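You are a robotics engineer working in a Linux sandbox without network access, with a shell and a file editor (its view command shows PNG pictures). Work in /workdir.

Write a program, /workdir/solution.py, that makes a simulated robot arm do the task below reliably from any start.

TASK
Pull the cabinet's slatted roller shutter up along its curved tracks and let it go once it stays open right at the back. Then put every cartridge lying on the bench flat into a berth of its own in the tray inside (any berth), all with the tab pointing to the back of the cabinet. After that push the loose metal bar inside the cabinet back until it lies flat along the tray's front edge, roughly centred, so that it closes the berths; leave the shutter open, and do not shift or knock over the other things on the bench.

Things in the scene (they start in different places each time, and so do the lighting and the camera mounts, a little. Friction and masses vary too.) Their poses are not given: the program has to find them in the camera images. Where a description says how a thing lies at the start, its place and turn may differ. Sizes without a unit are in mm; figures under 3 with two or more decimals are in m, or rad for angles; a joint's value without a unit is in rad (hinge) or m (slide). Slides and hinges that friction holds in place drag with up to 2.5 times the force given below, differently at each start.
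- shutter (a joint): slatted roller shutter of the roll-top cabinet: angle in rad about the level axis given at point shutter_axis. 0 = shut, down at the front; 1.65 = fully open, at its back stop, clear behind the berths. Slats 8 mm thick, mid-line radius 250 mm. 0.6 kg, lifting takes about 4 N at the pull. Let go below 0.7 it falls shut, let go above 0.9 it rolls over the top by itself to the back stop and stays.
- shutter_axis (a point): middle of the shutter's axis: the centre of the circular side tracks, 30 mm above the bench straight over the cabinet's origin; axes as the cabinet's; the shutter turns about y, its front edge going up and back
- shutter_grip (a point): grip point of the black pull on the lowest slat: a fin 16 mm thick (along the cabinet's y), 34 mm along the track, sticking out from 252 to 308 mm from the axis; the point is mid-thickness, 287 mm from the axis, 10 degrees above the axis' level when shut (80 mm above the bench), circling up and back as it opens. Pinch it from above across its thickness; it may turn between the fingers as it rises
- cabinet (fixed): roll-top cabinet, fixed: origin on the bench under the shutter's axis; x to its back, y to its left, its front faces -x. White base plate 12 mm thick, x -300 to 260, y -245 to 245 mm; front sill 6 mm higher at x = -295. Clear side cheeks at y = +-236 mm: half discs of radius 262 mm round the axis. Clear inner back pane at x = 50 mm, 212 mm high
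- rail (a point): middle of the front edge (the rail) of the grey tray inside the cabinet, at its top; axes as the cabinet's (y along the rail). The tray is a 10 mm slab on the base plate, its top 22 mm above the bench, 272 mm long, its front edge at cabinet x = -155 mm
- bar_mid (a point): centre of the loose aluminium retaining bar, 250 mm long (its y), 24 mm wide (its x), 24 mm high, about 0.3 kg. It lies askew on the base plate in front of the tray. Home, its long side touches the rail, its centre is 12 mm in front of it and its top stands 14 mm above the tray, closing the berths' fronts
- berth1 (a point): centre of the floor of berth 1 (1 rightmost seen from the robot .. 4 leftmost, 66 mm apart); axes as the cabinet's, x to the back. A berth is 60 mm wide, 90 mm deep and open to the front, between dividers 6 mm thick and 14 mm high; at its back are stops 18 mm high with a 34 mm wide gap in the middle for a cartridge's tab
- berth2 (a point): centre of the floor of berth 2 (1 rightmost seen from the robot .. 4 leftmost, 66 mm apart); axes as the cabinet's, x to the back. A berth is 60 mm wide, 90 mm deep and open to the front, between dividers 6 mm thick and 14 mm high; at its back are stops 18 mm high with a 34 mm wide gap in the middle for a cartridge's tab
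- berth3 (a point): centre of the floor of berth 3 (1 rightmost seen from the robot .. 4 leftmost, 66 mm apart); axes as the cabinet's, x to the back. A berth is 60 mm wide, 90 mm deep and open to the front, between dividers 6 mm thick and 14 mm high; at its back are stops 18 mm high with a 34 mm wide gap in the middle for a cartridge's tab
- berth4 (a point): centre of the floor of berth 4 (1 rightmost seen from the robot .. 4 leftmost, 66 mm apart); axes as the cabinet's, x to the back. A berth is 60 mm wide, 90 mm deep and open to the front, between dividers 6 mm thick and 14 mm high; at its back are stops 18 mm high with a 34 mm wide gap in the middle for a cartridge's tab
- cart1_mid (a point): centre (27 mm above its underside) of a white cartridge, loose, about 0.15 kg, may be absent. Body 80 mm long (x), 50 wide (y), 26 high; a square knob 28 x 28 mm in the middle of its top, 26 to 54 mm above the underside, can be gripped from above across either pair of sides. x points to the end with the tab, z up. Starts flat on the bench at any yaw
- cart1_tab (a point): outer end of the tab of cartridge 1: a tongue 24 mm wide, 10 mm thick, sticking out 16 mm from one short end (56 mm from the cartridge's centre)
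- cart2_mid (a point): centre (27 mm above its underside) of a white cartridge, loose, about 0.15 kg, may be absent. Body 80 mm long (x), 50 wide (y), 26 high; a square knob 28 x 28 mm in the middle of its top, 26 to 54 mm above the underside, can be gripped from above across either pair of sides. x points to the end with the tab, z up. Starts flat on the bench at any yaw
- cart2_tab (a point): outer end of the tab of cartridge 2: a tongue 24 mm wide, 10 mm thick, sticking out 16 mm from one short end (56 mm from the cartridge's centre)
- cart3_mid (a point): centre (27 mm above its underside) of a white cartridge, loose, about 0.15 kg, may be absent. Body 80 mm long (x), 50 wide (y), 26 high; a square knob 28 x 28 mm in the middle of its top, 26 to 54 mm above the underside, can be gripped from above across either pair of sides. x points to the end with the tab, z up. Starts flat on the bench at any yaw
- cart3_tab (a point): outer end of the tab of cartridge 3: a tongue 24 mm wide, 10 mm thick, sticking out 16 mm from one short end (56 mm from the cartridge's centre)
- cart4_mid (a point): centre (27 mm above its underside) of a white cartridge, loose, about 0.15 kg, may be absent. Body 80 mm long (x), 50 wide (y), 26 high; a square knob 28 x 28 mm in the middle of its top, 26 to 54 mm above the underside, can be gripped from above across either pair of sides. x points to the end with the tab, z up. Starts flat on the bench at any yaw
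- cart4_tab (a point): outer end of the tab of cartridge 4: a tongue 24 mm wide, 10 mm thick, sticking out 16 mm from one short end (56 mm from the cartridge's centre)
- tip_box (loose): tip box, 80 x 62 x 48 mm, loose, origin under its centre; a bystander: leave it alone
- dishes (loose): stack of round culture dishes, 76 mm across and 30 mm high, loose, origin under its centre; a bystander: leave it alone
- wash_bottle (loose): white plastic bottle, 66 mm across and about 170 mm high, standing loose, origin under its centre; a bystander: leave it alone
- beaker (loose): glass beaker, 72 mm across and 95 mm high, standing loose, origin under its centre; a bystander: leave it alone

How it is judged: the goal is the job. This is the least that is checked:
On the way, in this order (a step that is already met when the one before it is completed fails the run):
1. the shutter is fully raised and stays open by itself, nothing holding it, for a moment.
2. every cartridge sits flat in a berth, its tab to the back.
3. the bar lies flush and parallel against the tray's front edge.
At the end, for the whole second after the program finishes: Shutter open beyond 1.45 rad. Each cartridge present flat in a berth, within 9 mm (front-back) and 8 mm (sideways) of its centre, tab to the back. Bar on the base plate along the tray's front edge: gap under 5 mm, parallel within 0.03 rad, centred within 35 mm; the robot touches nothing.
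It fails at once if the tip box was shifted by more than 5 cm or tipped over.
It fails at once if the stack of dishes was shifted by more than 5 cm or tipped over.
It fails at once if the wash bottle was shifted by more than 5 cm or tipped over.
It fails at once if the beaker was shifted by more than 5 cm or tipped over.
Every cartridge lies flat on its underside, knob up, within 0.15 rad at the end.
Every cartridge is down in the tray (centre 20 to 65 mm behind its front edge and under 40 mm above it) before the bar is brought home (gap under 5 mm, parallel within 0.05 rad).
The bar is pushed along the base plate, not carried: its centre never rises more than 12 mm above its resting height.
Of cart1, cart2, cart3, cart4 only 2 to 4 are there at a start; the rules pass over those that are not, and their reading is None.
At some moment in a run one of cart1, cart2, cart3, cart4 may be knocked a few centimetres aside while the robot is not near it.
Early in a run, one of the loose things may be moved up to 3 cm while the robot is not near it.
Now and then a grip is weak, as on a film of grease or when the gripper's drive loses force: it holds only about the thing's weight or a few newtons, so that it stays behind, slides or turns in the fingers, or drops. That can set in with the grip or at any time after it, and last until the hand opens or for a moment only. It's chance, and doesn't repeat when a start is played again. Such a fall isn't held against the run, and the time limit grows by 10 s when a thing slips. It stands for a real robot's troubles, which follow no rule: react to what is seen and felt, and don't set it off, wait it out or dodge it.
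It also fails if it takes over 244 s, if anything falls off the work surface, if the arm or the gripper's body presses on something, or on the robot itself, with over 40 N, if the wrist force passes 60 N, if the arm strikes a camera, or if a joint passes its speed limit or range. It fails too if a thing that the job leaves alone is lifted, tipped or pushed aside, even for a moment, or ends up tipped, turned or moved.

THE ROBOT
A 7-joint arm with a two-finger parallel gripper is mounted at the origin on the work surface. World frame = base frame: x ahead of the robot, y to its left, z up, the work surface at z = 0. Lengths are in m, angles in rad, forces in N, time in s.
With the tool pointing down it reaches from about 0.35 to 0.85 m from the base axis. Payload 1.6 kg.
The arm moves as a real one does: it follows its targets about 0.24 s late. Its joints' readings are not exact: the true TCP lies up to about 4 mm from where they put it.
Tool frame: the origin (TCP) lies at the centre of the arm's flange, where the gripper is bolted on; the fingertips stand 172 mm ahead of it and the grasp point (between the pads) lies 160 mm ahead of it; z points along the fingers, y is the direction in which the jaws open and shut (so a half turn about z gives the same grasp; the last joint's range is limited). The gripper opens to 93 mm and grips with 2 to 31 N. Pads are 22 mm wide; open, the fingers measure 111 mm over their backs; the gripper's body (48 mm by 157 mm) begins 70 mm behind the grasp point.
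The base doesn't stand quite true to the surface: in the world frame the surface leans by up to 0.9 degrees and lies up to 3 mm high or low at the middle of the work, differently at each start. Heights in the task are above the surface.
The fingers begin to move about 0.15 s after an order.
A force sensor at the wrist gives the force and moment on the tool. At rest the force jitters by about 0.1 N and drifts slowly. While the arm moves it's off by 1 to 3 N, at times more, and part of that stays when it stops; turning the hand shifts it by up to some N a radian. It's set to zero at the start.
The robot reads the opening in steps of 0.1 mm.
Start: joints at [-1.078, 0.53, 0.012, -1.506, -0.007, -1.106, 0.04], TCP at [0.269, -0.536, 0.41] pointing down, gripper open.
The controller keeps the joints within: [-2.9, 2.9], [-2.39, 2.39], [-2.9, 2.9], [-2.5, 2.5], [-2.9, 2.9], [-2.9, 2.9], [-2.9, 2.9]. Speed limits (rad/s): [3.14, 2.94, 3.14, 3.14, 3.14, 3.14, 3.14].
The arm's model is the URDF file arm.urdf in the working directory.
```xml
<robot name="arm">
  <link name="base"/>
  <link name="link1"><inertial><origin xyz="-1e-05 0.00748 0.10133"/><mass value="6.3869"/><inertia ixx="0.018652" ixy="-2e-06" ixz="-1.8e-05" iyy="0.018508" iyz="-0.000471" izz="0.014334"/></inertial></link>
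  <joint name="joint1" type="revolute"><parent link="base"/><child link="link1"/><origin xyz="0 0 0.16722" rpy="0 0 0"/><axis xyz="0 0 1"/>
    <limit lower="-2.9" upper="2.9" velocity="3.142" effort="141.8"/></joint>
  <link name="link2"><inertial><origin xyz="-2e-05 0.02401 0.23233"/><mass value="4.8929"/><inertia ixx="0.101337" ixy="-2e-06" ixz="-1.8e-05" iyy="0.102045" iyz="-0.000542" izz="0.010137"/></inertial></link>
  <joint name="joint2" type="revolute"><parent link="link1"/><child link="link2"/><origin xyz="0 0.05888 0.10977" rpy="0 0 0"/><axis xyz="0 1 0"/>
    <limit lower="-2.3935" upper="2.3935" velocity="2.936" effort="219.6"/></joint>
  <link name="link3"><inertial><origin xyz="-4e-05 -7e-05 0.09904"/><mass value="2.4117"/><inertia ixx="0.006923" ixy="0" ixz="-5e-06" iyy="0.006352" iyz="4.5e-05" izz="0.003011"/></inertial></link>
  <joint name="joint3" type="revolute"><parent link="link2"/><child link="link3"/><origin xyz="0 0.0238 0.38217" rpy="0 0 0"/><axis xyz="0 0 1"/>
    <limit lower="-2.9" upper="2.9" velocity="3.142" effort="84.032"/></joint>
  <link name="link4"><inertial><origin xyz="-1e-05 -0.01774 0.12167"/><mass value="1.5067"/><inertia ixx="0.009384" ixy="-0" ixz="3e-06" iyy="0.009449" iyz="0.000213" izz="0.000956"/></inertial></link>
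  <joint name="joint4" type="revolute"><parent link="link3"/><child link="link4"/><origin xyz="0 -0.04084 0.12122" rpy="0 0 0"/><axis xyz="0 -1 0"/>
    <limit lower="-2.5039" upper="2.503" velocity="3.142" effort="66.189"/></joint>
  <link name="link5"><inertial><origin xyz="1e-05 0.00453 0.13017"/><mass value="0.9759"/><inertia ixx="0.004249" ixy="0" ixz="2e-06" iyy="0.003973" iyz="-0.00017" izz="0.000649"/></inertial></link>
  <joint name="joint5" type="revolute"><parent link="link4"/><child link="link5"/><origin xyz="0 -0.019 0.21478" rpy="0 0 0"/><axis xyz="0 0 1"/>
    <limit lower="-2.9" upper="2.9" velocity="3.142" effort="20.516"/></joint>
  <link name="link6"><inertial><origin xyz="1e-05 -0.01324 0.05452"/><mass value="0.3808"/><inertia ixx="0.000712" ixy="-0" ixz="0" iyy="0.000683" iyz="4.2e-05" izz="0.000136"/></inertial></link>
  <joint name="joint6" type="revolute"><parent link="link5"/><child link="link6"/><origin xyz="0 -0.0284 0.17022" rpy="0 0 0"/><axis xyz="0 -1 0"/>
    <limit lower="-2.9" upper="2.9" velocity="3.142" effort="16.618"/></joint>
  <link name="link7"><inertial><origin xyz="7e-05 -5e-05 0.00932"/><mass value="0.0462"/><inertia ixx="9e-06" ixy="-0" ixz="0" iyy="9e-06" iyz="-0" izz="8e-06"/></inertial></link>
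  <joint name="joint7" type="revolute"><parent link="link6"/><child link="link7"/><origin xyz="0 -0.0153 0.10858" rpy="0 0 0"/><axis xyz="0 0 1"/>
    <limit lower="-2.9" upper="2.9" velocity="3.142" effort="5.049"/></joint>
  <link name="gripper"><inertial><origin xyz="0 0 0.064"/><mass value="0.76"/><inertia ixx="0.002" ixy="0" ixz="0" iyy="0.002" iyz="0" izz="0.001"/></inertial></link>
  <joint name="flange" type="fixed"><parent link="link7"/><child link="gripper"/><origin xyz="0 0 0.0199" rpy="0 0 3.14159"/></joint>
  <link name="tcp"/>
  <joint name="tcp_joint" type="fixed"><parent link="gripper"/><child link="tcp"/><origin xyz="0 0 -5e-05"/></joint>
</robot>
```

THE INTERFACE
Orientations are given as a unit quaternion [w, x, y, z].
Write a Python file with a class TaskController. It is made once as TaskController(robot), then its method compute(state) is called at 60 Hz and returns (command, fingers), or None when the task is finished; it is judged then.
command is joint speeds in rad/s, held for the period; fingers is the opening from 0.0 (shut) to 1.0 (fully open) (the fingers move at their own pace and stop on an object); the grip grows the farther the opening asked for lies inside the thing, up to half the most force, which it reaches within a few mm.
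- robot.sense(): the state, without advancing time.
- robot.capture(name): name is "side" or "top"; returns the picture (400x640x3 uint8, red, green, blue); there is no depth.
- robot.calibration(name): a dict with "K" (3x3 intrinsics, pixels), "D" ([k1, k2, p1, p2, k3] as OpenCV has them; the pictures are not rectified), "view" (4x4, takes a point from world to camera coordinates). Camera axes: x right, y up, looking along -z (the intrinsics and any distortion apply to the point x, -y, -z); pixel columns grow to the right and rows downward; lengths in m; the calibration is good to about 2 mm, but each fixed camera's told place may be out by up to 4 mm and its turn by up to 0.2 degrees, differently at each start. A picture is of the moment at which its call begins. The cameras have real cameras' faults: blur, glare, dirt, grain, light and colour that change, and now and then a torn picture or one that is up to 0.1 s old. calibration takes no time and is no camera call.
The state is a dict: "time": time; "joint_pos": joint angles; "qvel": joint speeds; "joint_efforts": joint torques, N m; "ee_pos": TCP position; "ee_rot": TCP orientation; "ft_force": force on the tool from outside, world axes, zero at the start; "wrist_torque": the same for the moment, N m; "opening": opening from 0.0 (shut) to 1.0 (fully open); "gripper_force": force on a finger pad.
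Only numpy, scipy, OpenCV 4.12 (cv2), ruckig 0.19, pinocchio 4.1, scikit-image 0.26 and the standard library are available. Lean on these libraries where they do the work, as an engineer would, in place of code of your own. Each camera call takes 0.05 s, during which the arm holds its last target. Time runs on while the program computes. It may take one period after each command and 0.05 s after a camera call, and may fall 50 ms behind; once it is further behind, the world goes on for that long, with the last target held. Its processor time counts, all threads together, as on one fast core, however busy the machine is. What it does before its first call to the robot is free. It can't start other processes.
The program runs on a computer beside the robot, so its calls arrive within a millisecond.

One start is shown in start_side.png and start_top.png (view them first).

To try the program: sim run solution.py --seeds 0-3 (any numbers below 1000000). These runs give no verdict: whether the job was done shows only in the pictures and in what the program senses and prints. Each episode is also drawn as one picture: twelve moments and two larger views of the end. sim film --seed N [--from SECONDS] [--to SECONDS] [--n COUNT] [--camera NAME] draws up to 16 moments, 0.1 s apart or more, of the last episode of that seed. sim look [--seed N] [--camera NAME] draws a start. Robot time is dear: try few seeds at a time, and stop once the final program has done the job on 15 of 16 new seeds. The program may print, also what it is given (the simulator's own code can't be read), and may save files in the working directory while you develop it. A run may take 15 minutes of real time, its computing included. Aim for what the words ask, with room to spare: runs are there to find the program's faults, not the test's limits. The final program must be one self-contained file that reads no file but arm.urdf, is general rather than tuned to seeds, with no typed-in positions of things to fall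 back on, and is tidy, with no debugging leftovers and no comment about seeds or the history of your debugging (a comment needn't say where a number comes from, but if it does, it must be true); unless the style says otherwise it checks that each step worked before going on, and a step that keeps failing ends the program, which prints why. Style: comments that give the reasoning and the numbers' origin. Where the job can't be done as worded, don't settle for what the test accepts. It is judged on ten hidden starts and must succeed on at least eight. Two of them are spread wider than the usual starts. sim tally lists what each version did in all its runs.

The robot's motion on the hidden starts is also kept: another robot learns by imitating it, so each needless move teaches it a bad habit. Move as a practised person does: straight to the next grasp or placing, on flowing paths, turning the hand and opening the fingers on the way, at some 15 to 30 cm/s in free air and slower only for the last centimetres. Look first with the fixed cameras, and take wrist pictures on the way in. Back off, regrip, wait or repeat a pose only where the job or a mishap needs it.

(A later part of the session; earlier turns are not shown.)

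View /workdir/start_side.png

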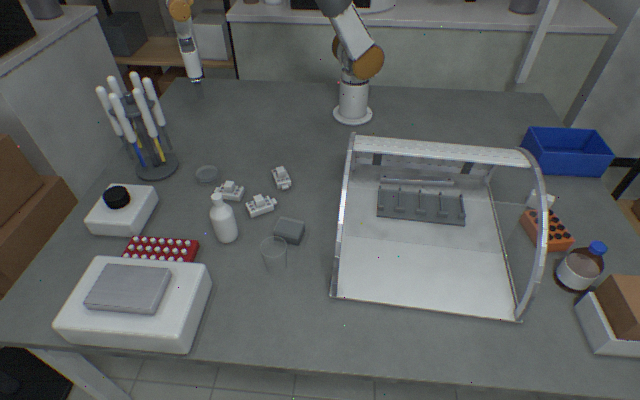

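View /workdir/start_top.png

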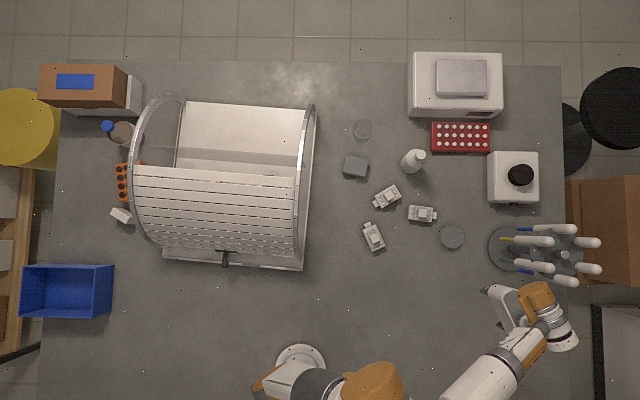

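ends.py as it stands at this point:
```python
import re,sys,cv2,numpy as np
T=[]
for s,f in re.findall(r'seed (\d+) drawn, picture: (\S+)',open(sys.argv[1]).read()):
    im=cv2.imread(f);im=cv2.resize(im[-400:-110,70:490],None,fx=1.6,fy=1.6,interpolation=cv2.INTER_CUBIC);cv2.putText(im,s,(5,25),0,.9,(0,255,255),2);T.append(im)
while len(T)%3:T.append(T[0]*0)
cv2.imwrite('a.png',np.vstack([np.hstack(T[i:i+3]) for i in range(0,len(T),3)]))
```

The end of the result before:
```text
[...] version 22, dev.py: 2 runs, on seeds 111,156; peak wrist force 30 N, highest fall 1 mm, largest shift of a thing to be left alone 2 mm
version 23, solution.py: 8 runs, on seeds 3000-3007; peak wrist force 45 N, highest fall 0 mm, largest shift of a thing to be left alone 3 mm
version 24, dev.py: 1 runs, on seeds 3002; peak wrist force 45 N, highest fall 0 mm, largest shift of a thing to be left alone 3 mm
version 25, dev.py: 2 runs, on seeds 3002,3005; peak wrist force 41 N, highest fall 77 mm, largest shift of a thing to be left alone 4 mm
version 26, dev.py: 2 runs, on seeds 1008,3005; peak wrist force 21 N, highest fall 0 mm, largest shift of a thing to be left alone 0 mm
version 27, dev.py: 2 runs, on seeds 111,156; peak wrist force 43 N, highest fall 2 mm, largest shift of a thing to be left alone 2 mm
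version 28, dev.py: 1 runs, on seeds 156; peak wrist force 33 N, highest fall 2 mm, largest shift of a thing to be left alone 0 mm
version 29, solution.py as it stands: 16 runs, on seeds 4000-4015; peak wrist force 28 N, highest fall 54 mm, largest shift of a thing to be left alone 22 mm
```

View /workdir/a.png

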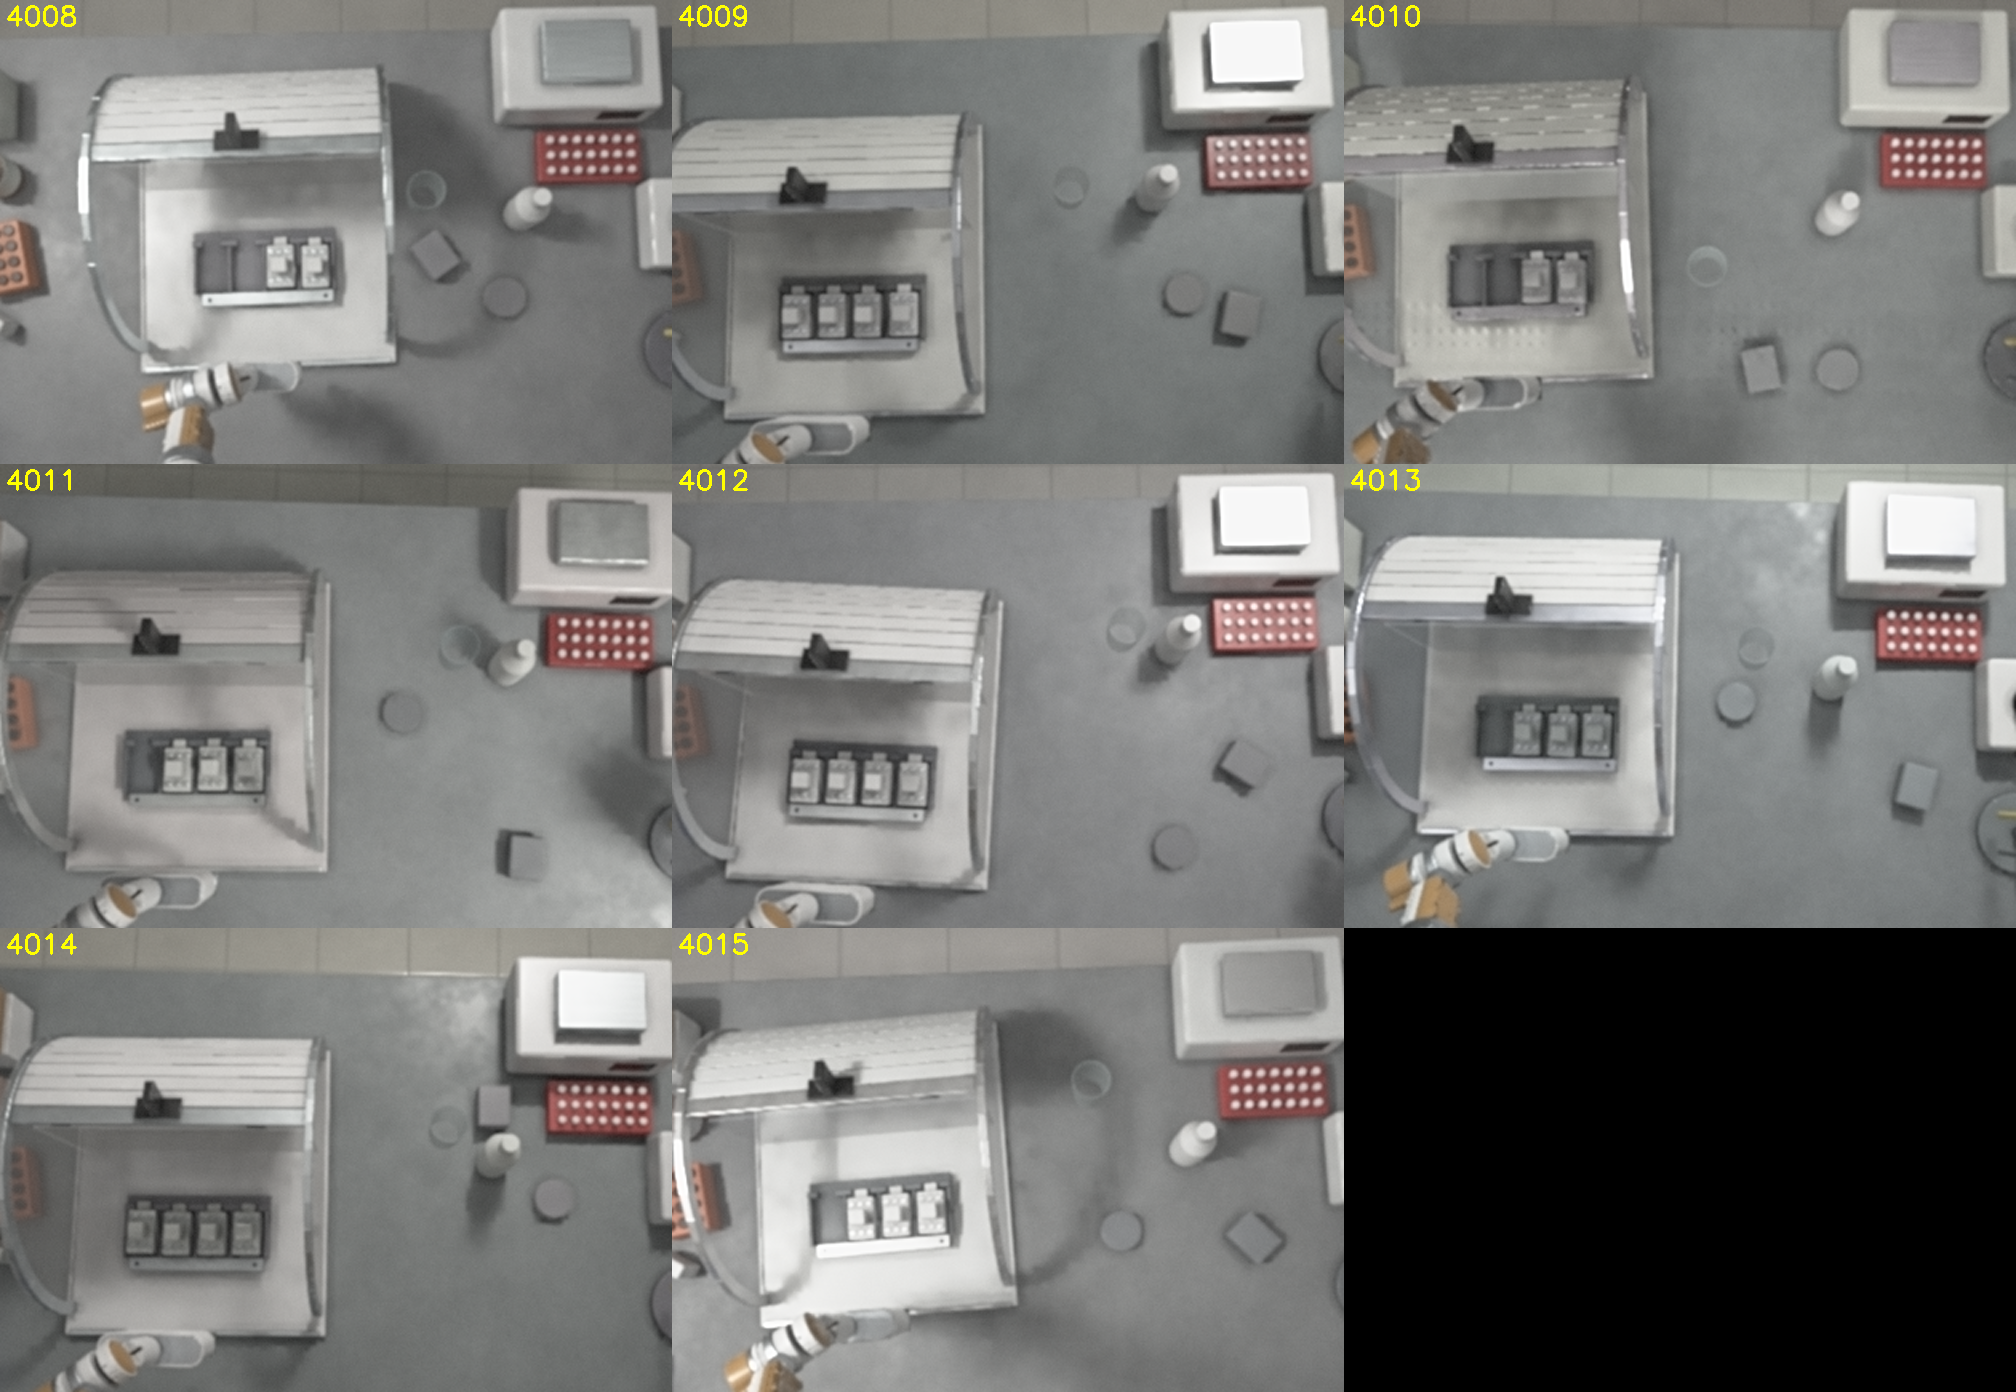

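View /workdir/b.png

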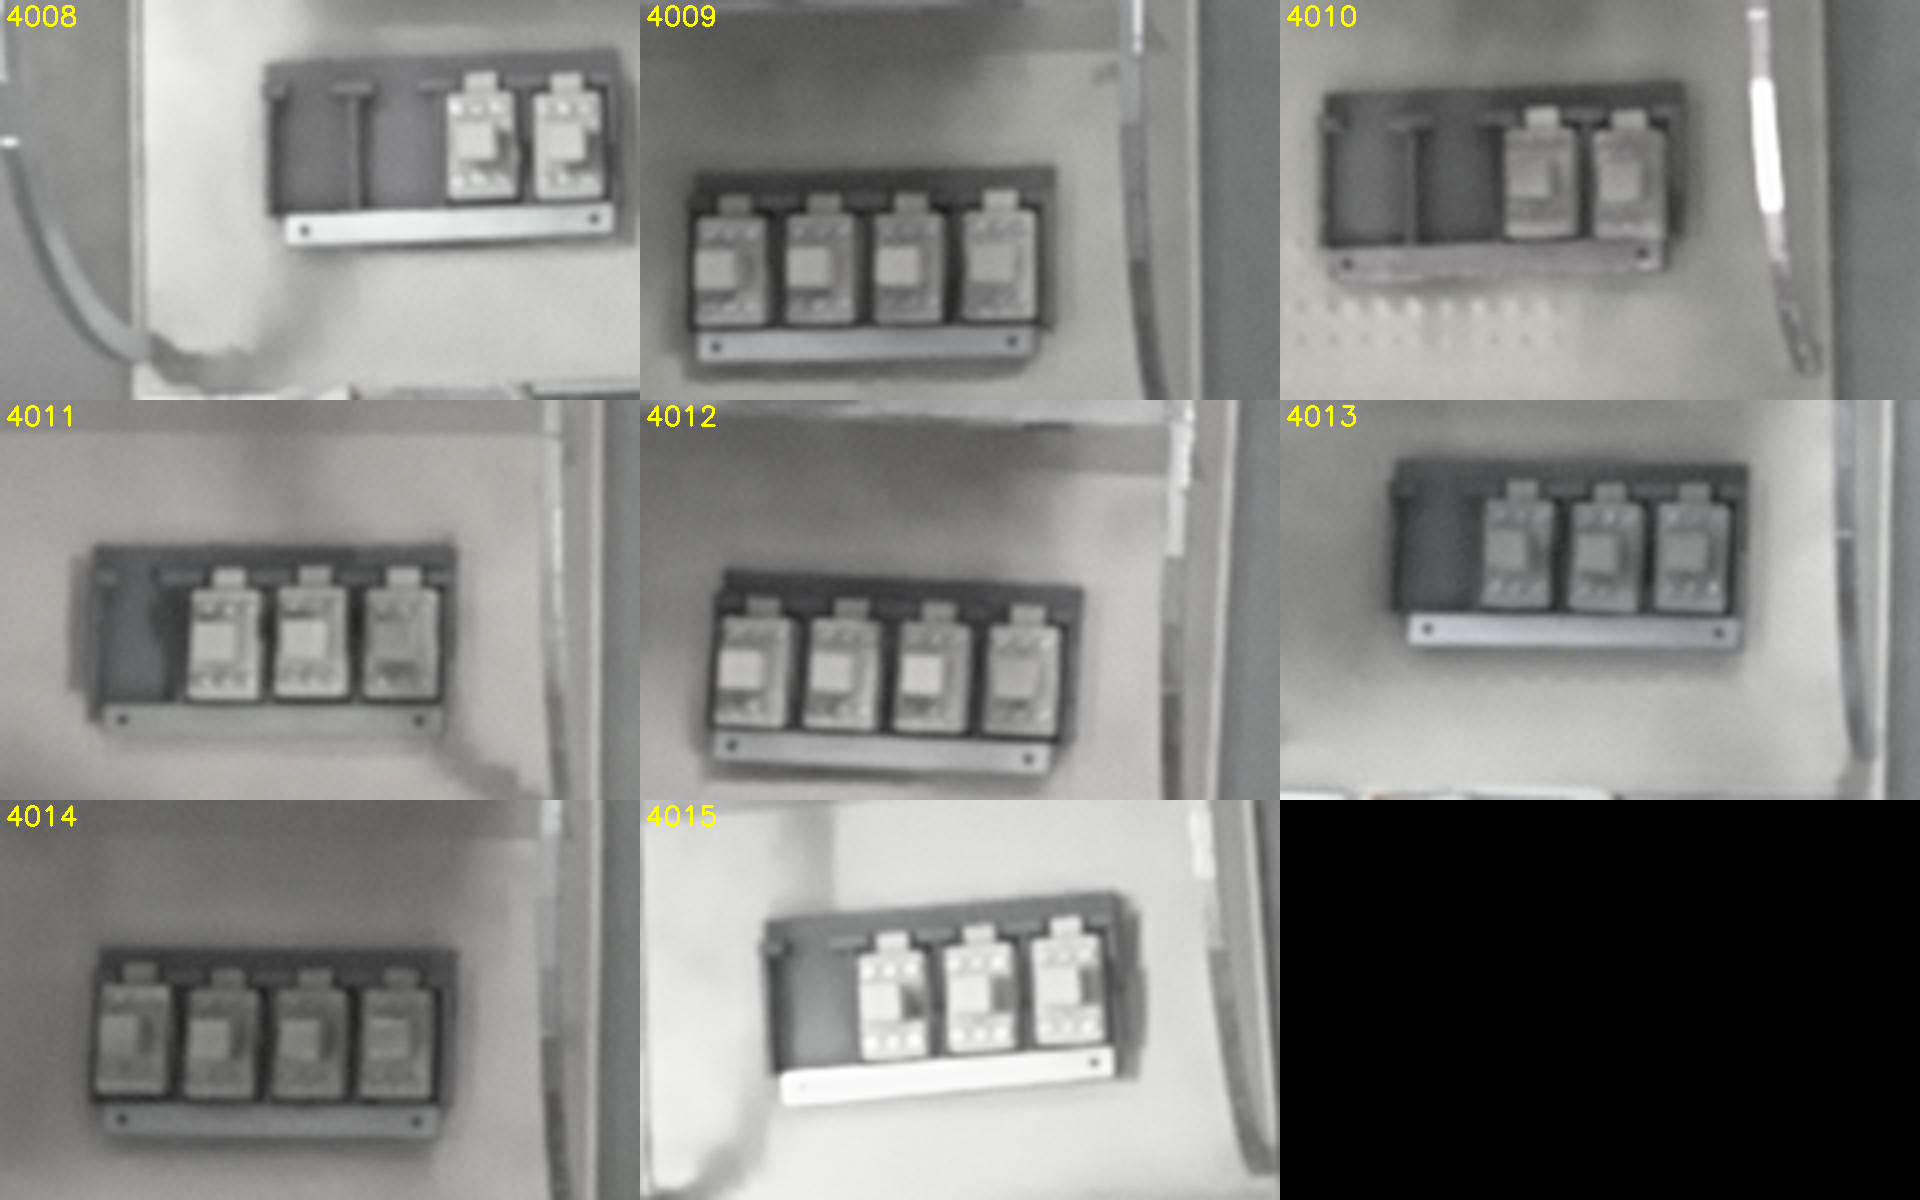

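```bash
cd /workdir && sim tally | head -19 | cut -c1-260; python3 - <<'P'
import re,subprocess,cv2,numpy as np
T=[]
for s,t in re.findall(r'seed (\d+): ran \(([\d.]+)',open('f5.log').read()+open('f6.log').read()):
    o=subprocess.run(f'sim film --seed {s} --from 0 --to {t} --n 2 --camera top',shell=True,capture_output=True,text=True).stdout
    im=cv2.imread(re.search(r'picture: (\S+)',o)[1],0).astype(np.float32)
    a,b=[i[110:350,260:490] for i in (im[:,:600],im[:,600:])]
    a,b=[np.clip(128+4*(cv2.GaussianBlur(i,(0,0),.8)-cv2.GaussianBlur(i,(0,0),6)),0,255) for i in (a,b)]
    c=cv2.resize(np.dstack([b,b,a]).astype(np.uint8),None,fx=2,fy=2);cv2.putText(c,s,(5,25),0,.9,(0,255,255),2);T.append(c)
cv2.imwrite('a.png',np.vstack([np.hstack(T[i:i+4]) for i in range(0,16,4)]))
P
```

View /workdir/a.png

```text
versions 1-17: 167 runs
version 18, dev.py: 3 runs, on seeds 1007-1008,1015; peak wrist force 22 N, highest fall 0 mm, largest shift of a thing to be left alone 0 mm
version 19, dev.py: 7 runs, on seeds 1008-1009,1011-1012,1015,2005,2007; peak wrist force 45 N, highest fall 4 mm, largest shift of a thing to be left alone 0 mm
version 20, solution.py: 8 runs, on seeds 2000-2007; peak wrist force 43 N, highest fall 1 mm, largest shift of a thing to be left alone 0 mm
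version 21, dev.py: 2 runs, on seeds 2005,2007; peak wrist force 20 N, highest fall 0 mm, largest shift of a thing to be left alone 0 mm
version 22, dev.py: 2 runs, on seeds 111,156; peak wrist force 30 N, highest fall 1 mm, largest shift of a thing to be left alone 2 mm
version 23, solution.py: 8 runs, on seeds 3000-3007; peak wrist force 45 N, highest fall 0 mm, largest shift of a thing to be left alone 3 mm
version 24, dev.py: 1 runs, on seeds 3002; peak wrist force 45 N, highest fall 0 mm, largest shift of a thing to be left alone 3 mm
version 25, dev.py: 2 runs, on seeds 3002,3005; peak wrist force 41 N, highest fall 77 mm, largest shift of a thing to be left alone 4 mm
version 26, dev.py: 2 runs, on seeds 1008,3005; peak wrist force 21 N, highest fall 0 mm, largest shift of a thing to be left alone 0 mm
version 27, dev.py: 2 runs, on seeds 111,156; peak wrist force 43 N, highest fall 2 mm, largest shift of a thing to be left alone 2 mm
version 28, dev.py: 1 runs, on seeds 156; peak wrist force 33 N, highest fall 2 mm, largest shift of a thing to be left alone 0 mm
version 29, solution.py as it stands: 16 runs, on seeds 4000-4015; peak wrist force 28 N, highest fall 54 mm, largest shift of a thing to be left alone 22 mm
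```

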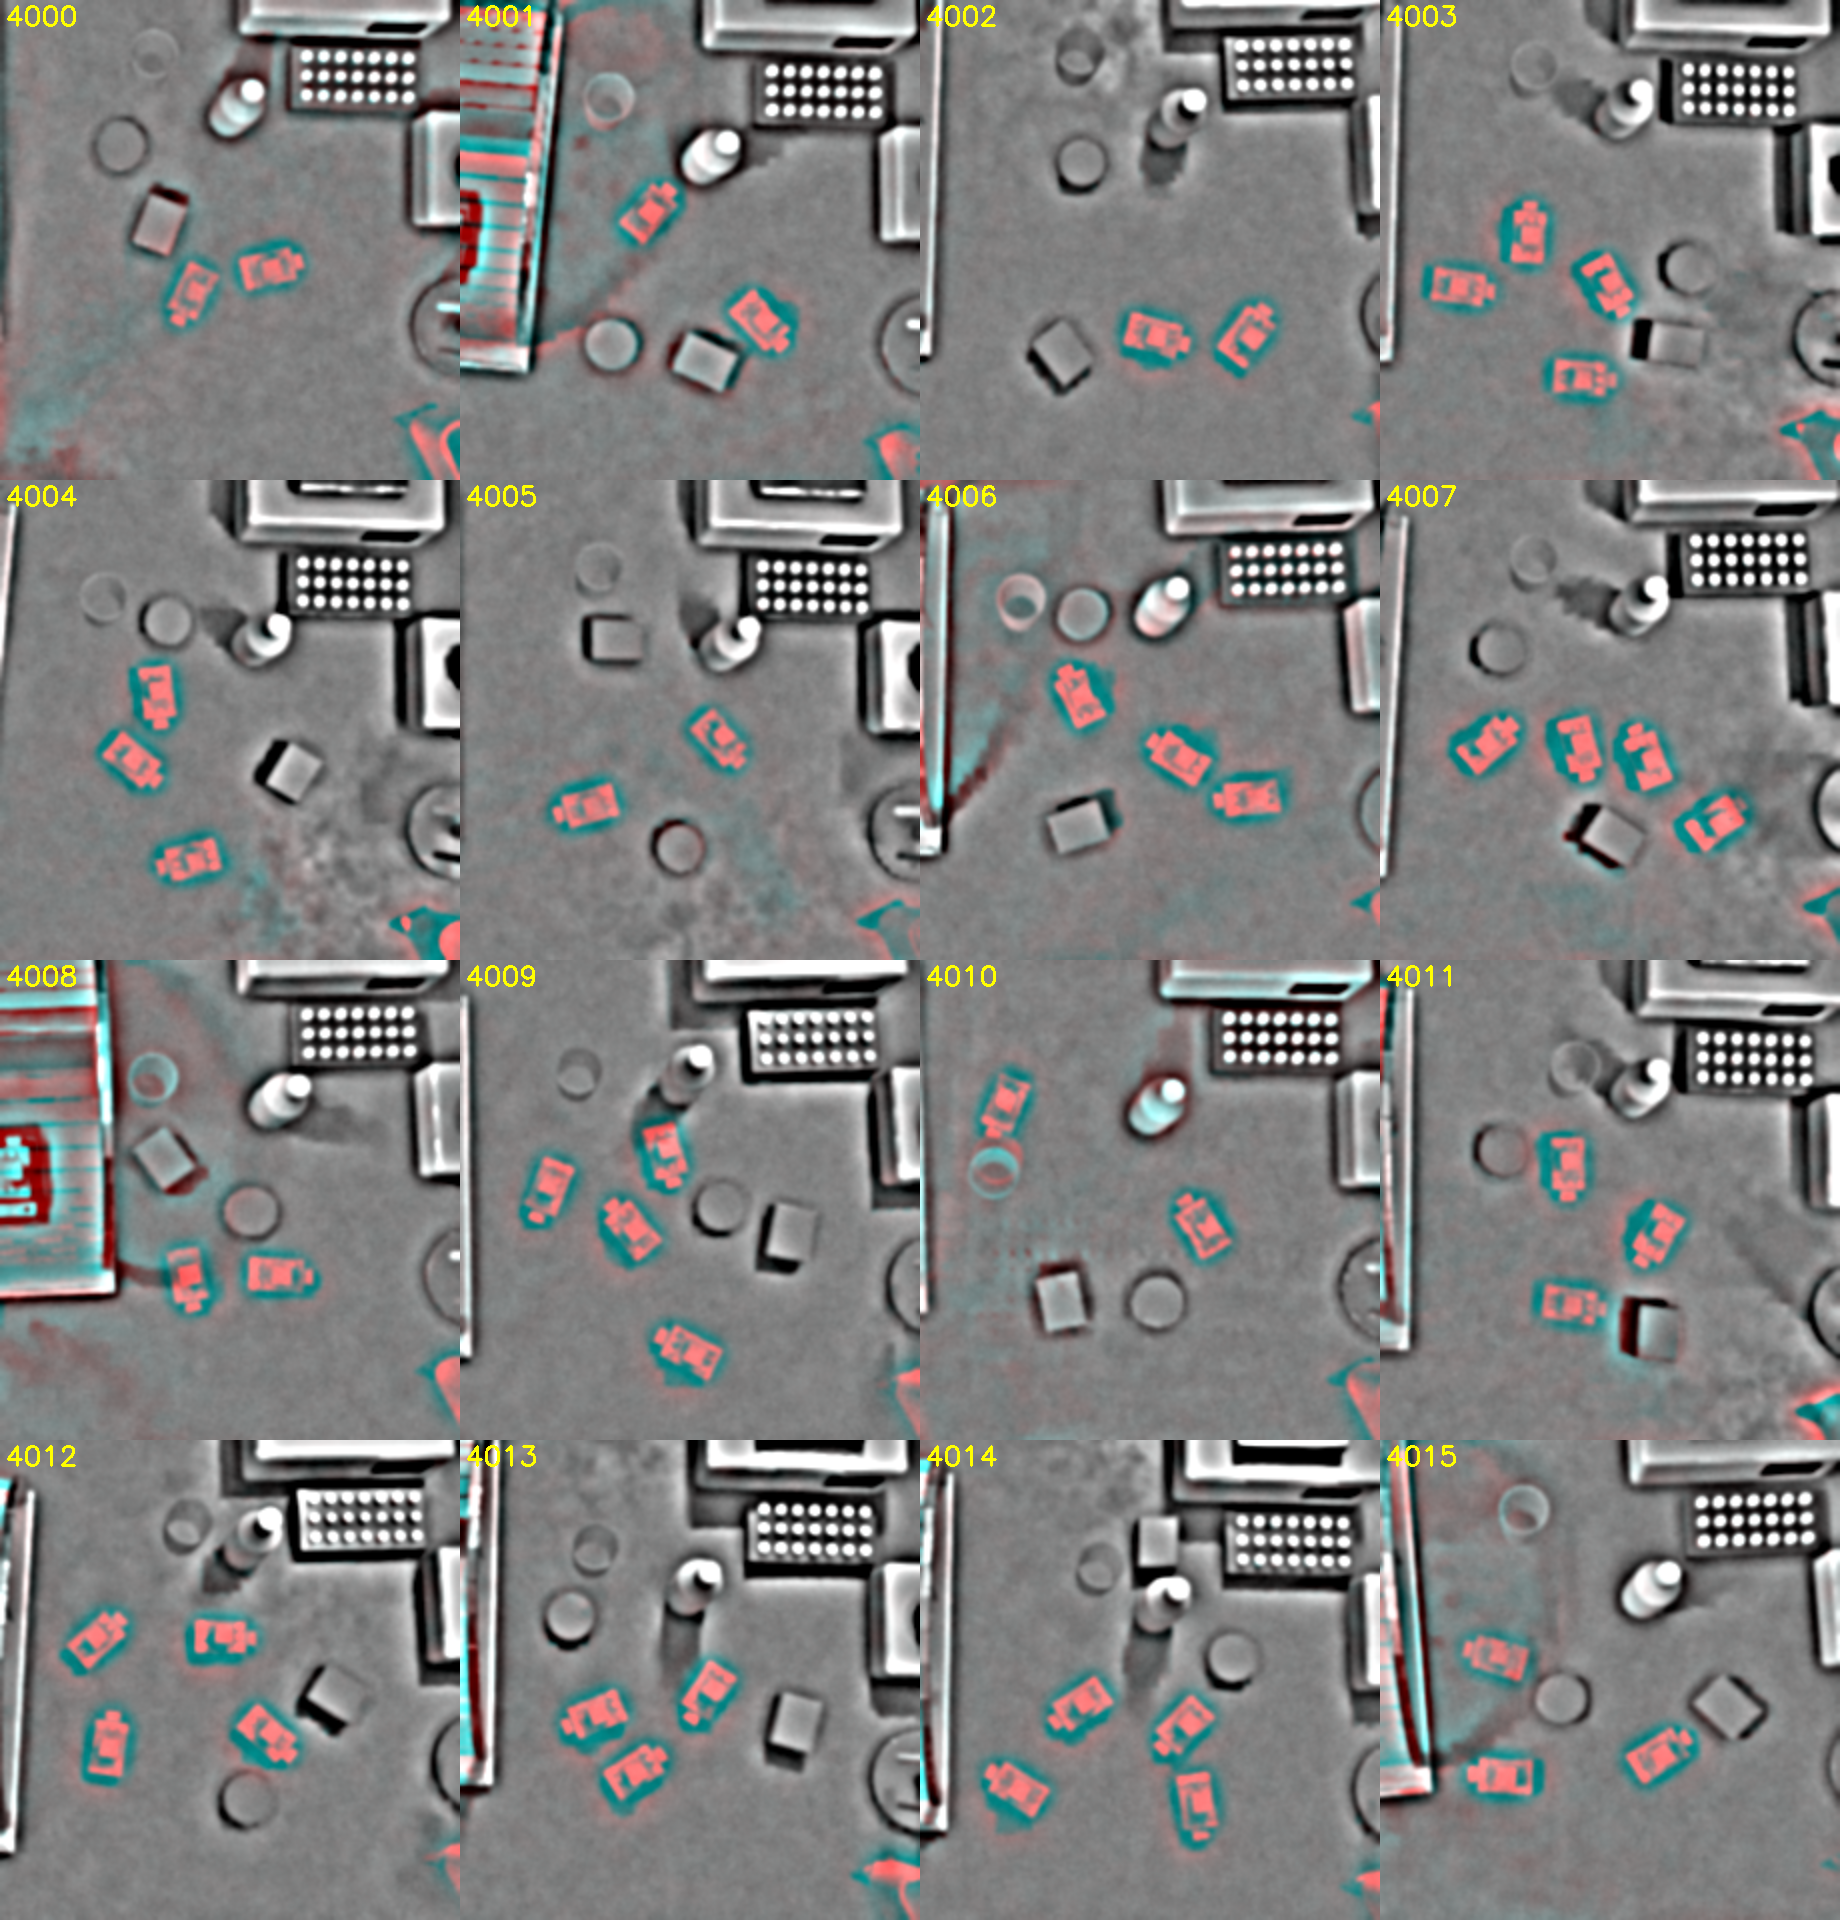

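```bash
cd /workdir && cat > fr.py <<'P'
import re,subprocess,cv2,numpy as np,sys
s,cam=sys.argv[1:3];x0,y0,x1,y1=map(int,sys.argv[3:7]);ts=sys.argv[7:];T=[]
for a,b in zip(ts[::2],ts[1::2]):
    o=subprocess.run(f'sim film --seed {s} --from {a} --to {b} --n 2 --camera {cam}',shell=True,capture_output=True,text=True).stdout
    im=cv2.imread(re.search(r'picture: (\S+)',o)[1])
    for t,i in ((a,im[:,:600]),(b,im[:,600:])):
        c=cv2.resize(i[y0:y1,x0:x1],None,fx=440/(x1-x0),fy=440/(x1-x0),interpolation=cv2.INTER_CUBIC);cv2.putText(c,t,(5,25),0,.9,(0,255,255),2);T.append(c)
cv2.imwrite('a.png',np.vstack([np.hstack(T[i:i+4]) for i in range(0,len(T),4)]))
P
python3 fr.py 4010 top 245 150 355 270 0 3 8 14 16 17 18 18.5 19 19.5 21 28
```

View /workdir/a.png

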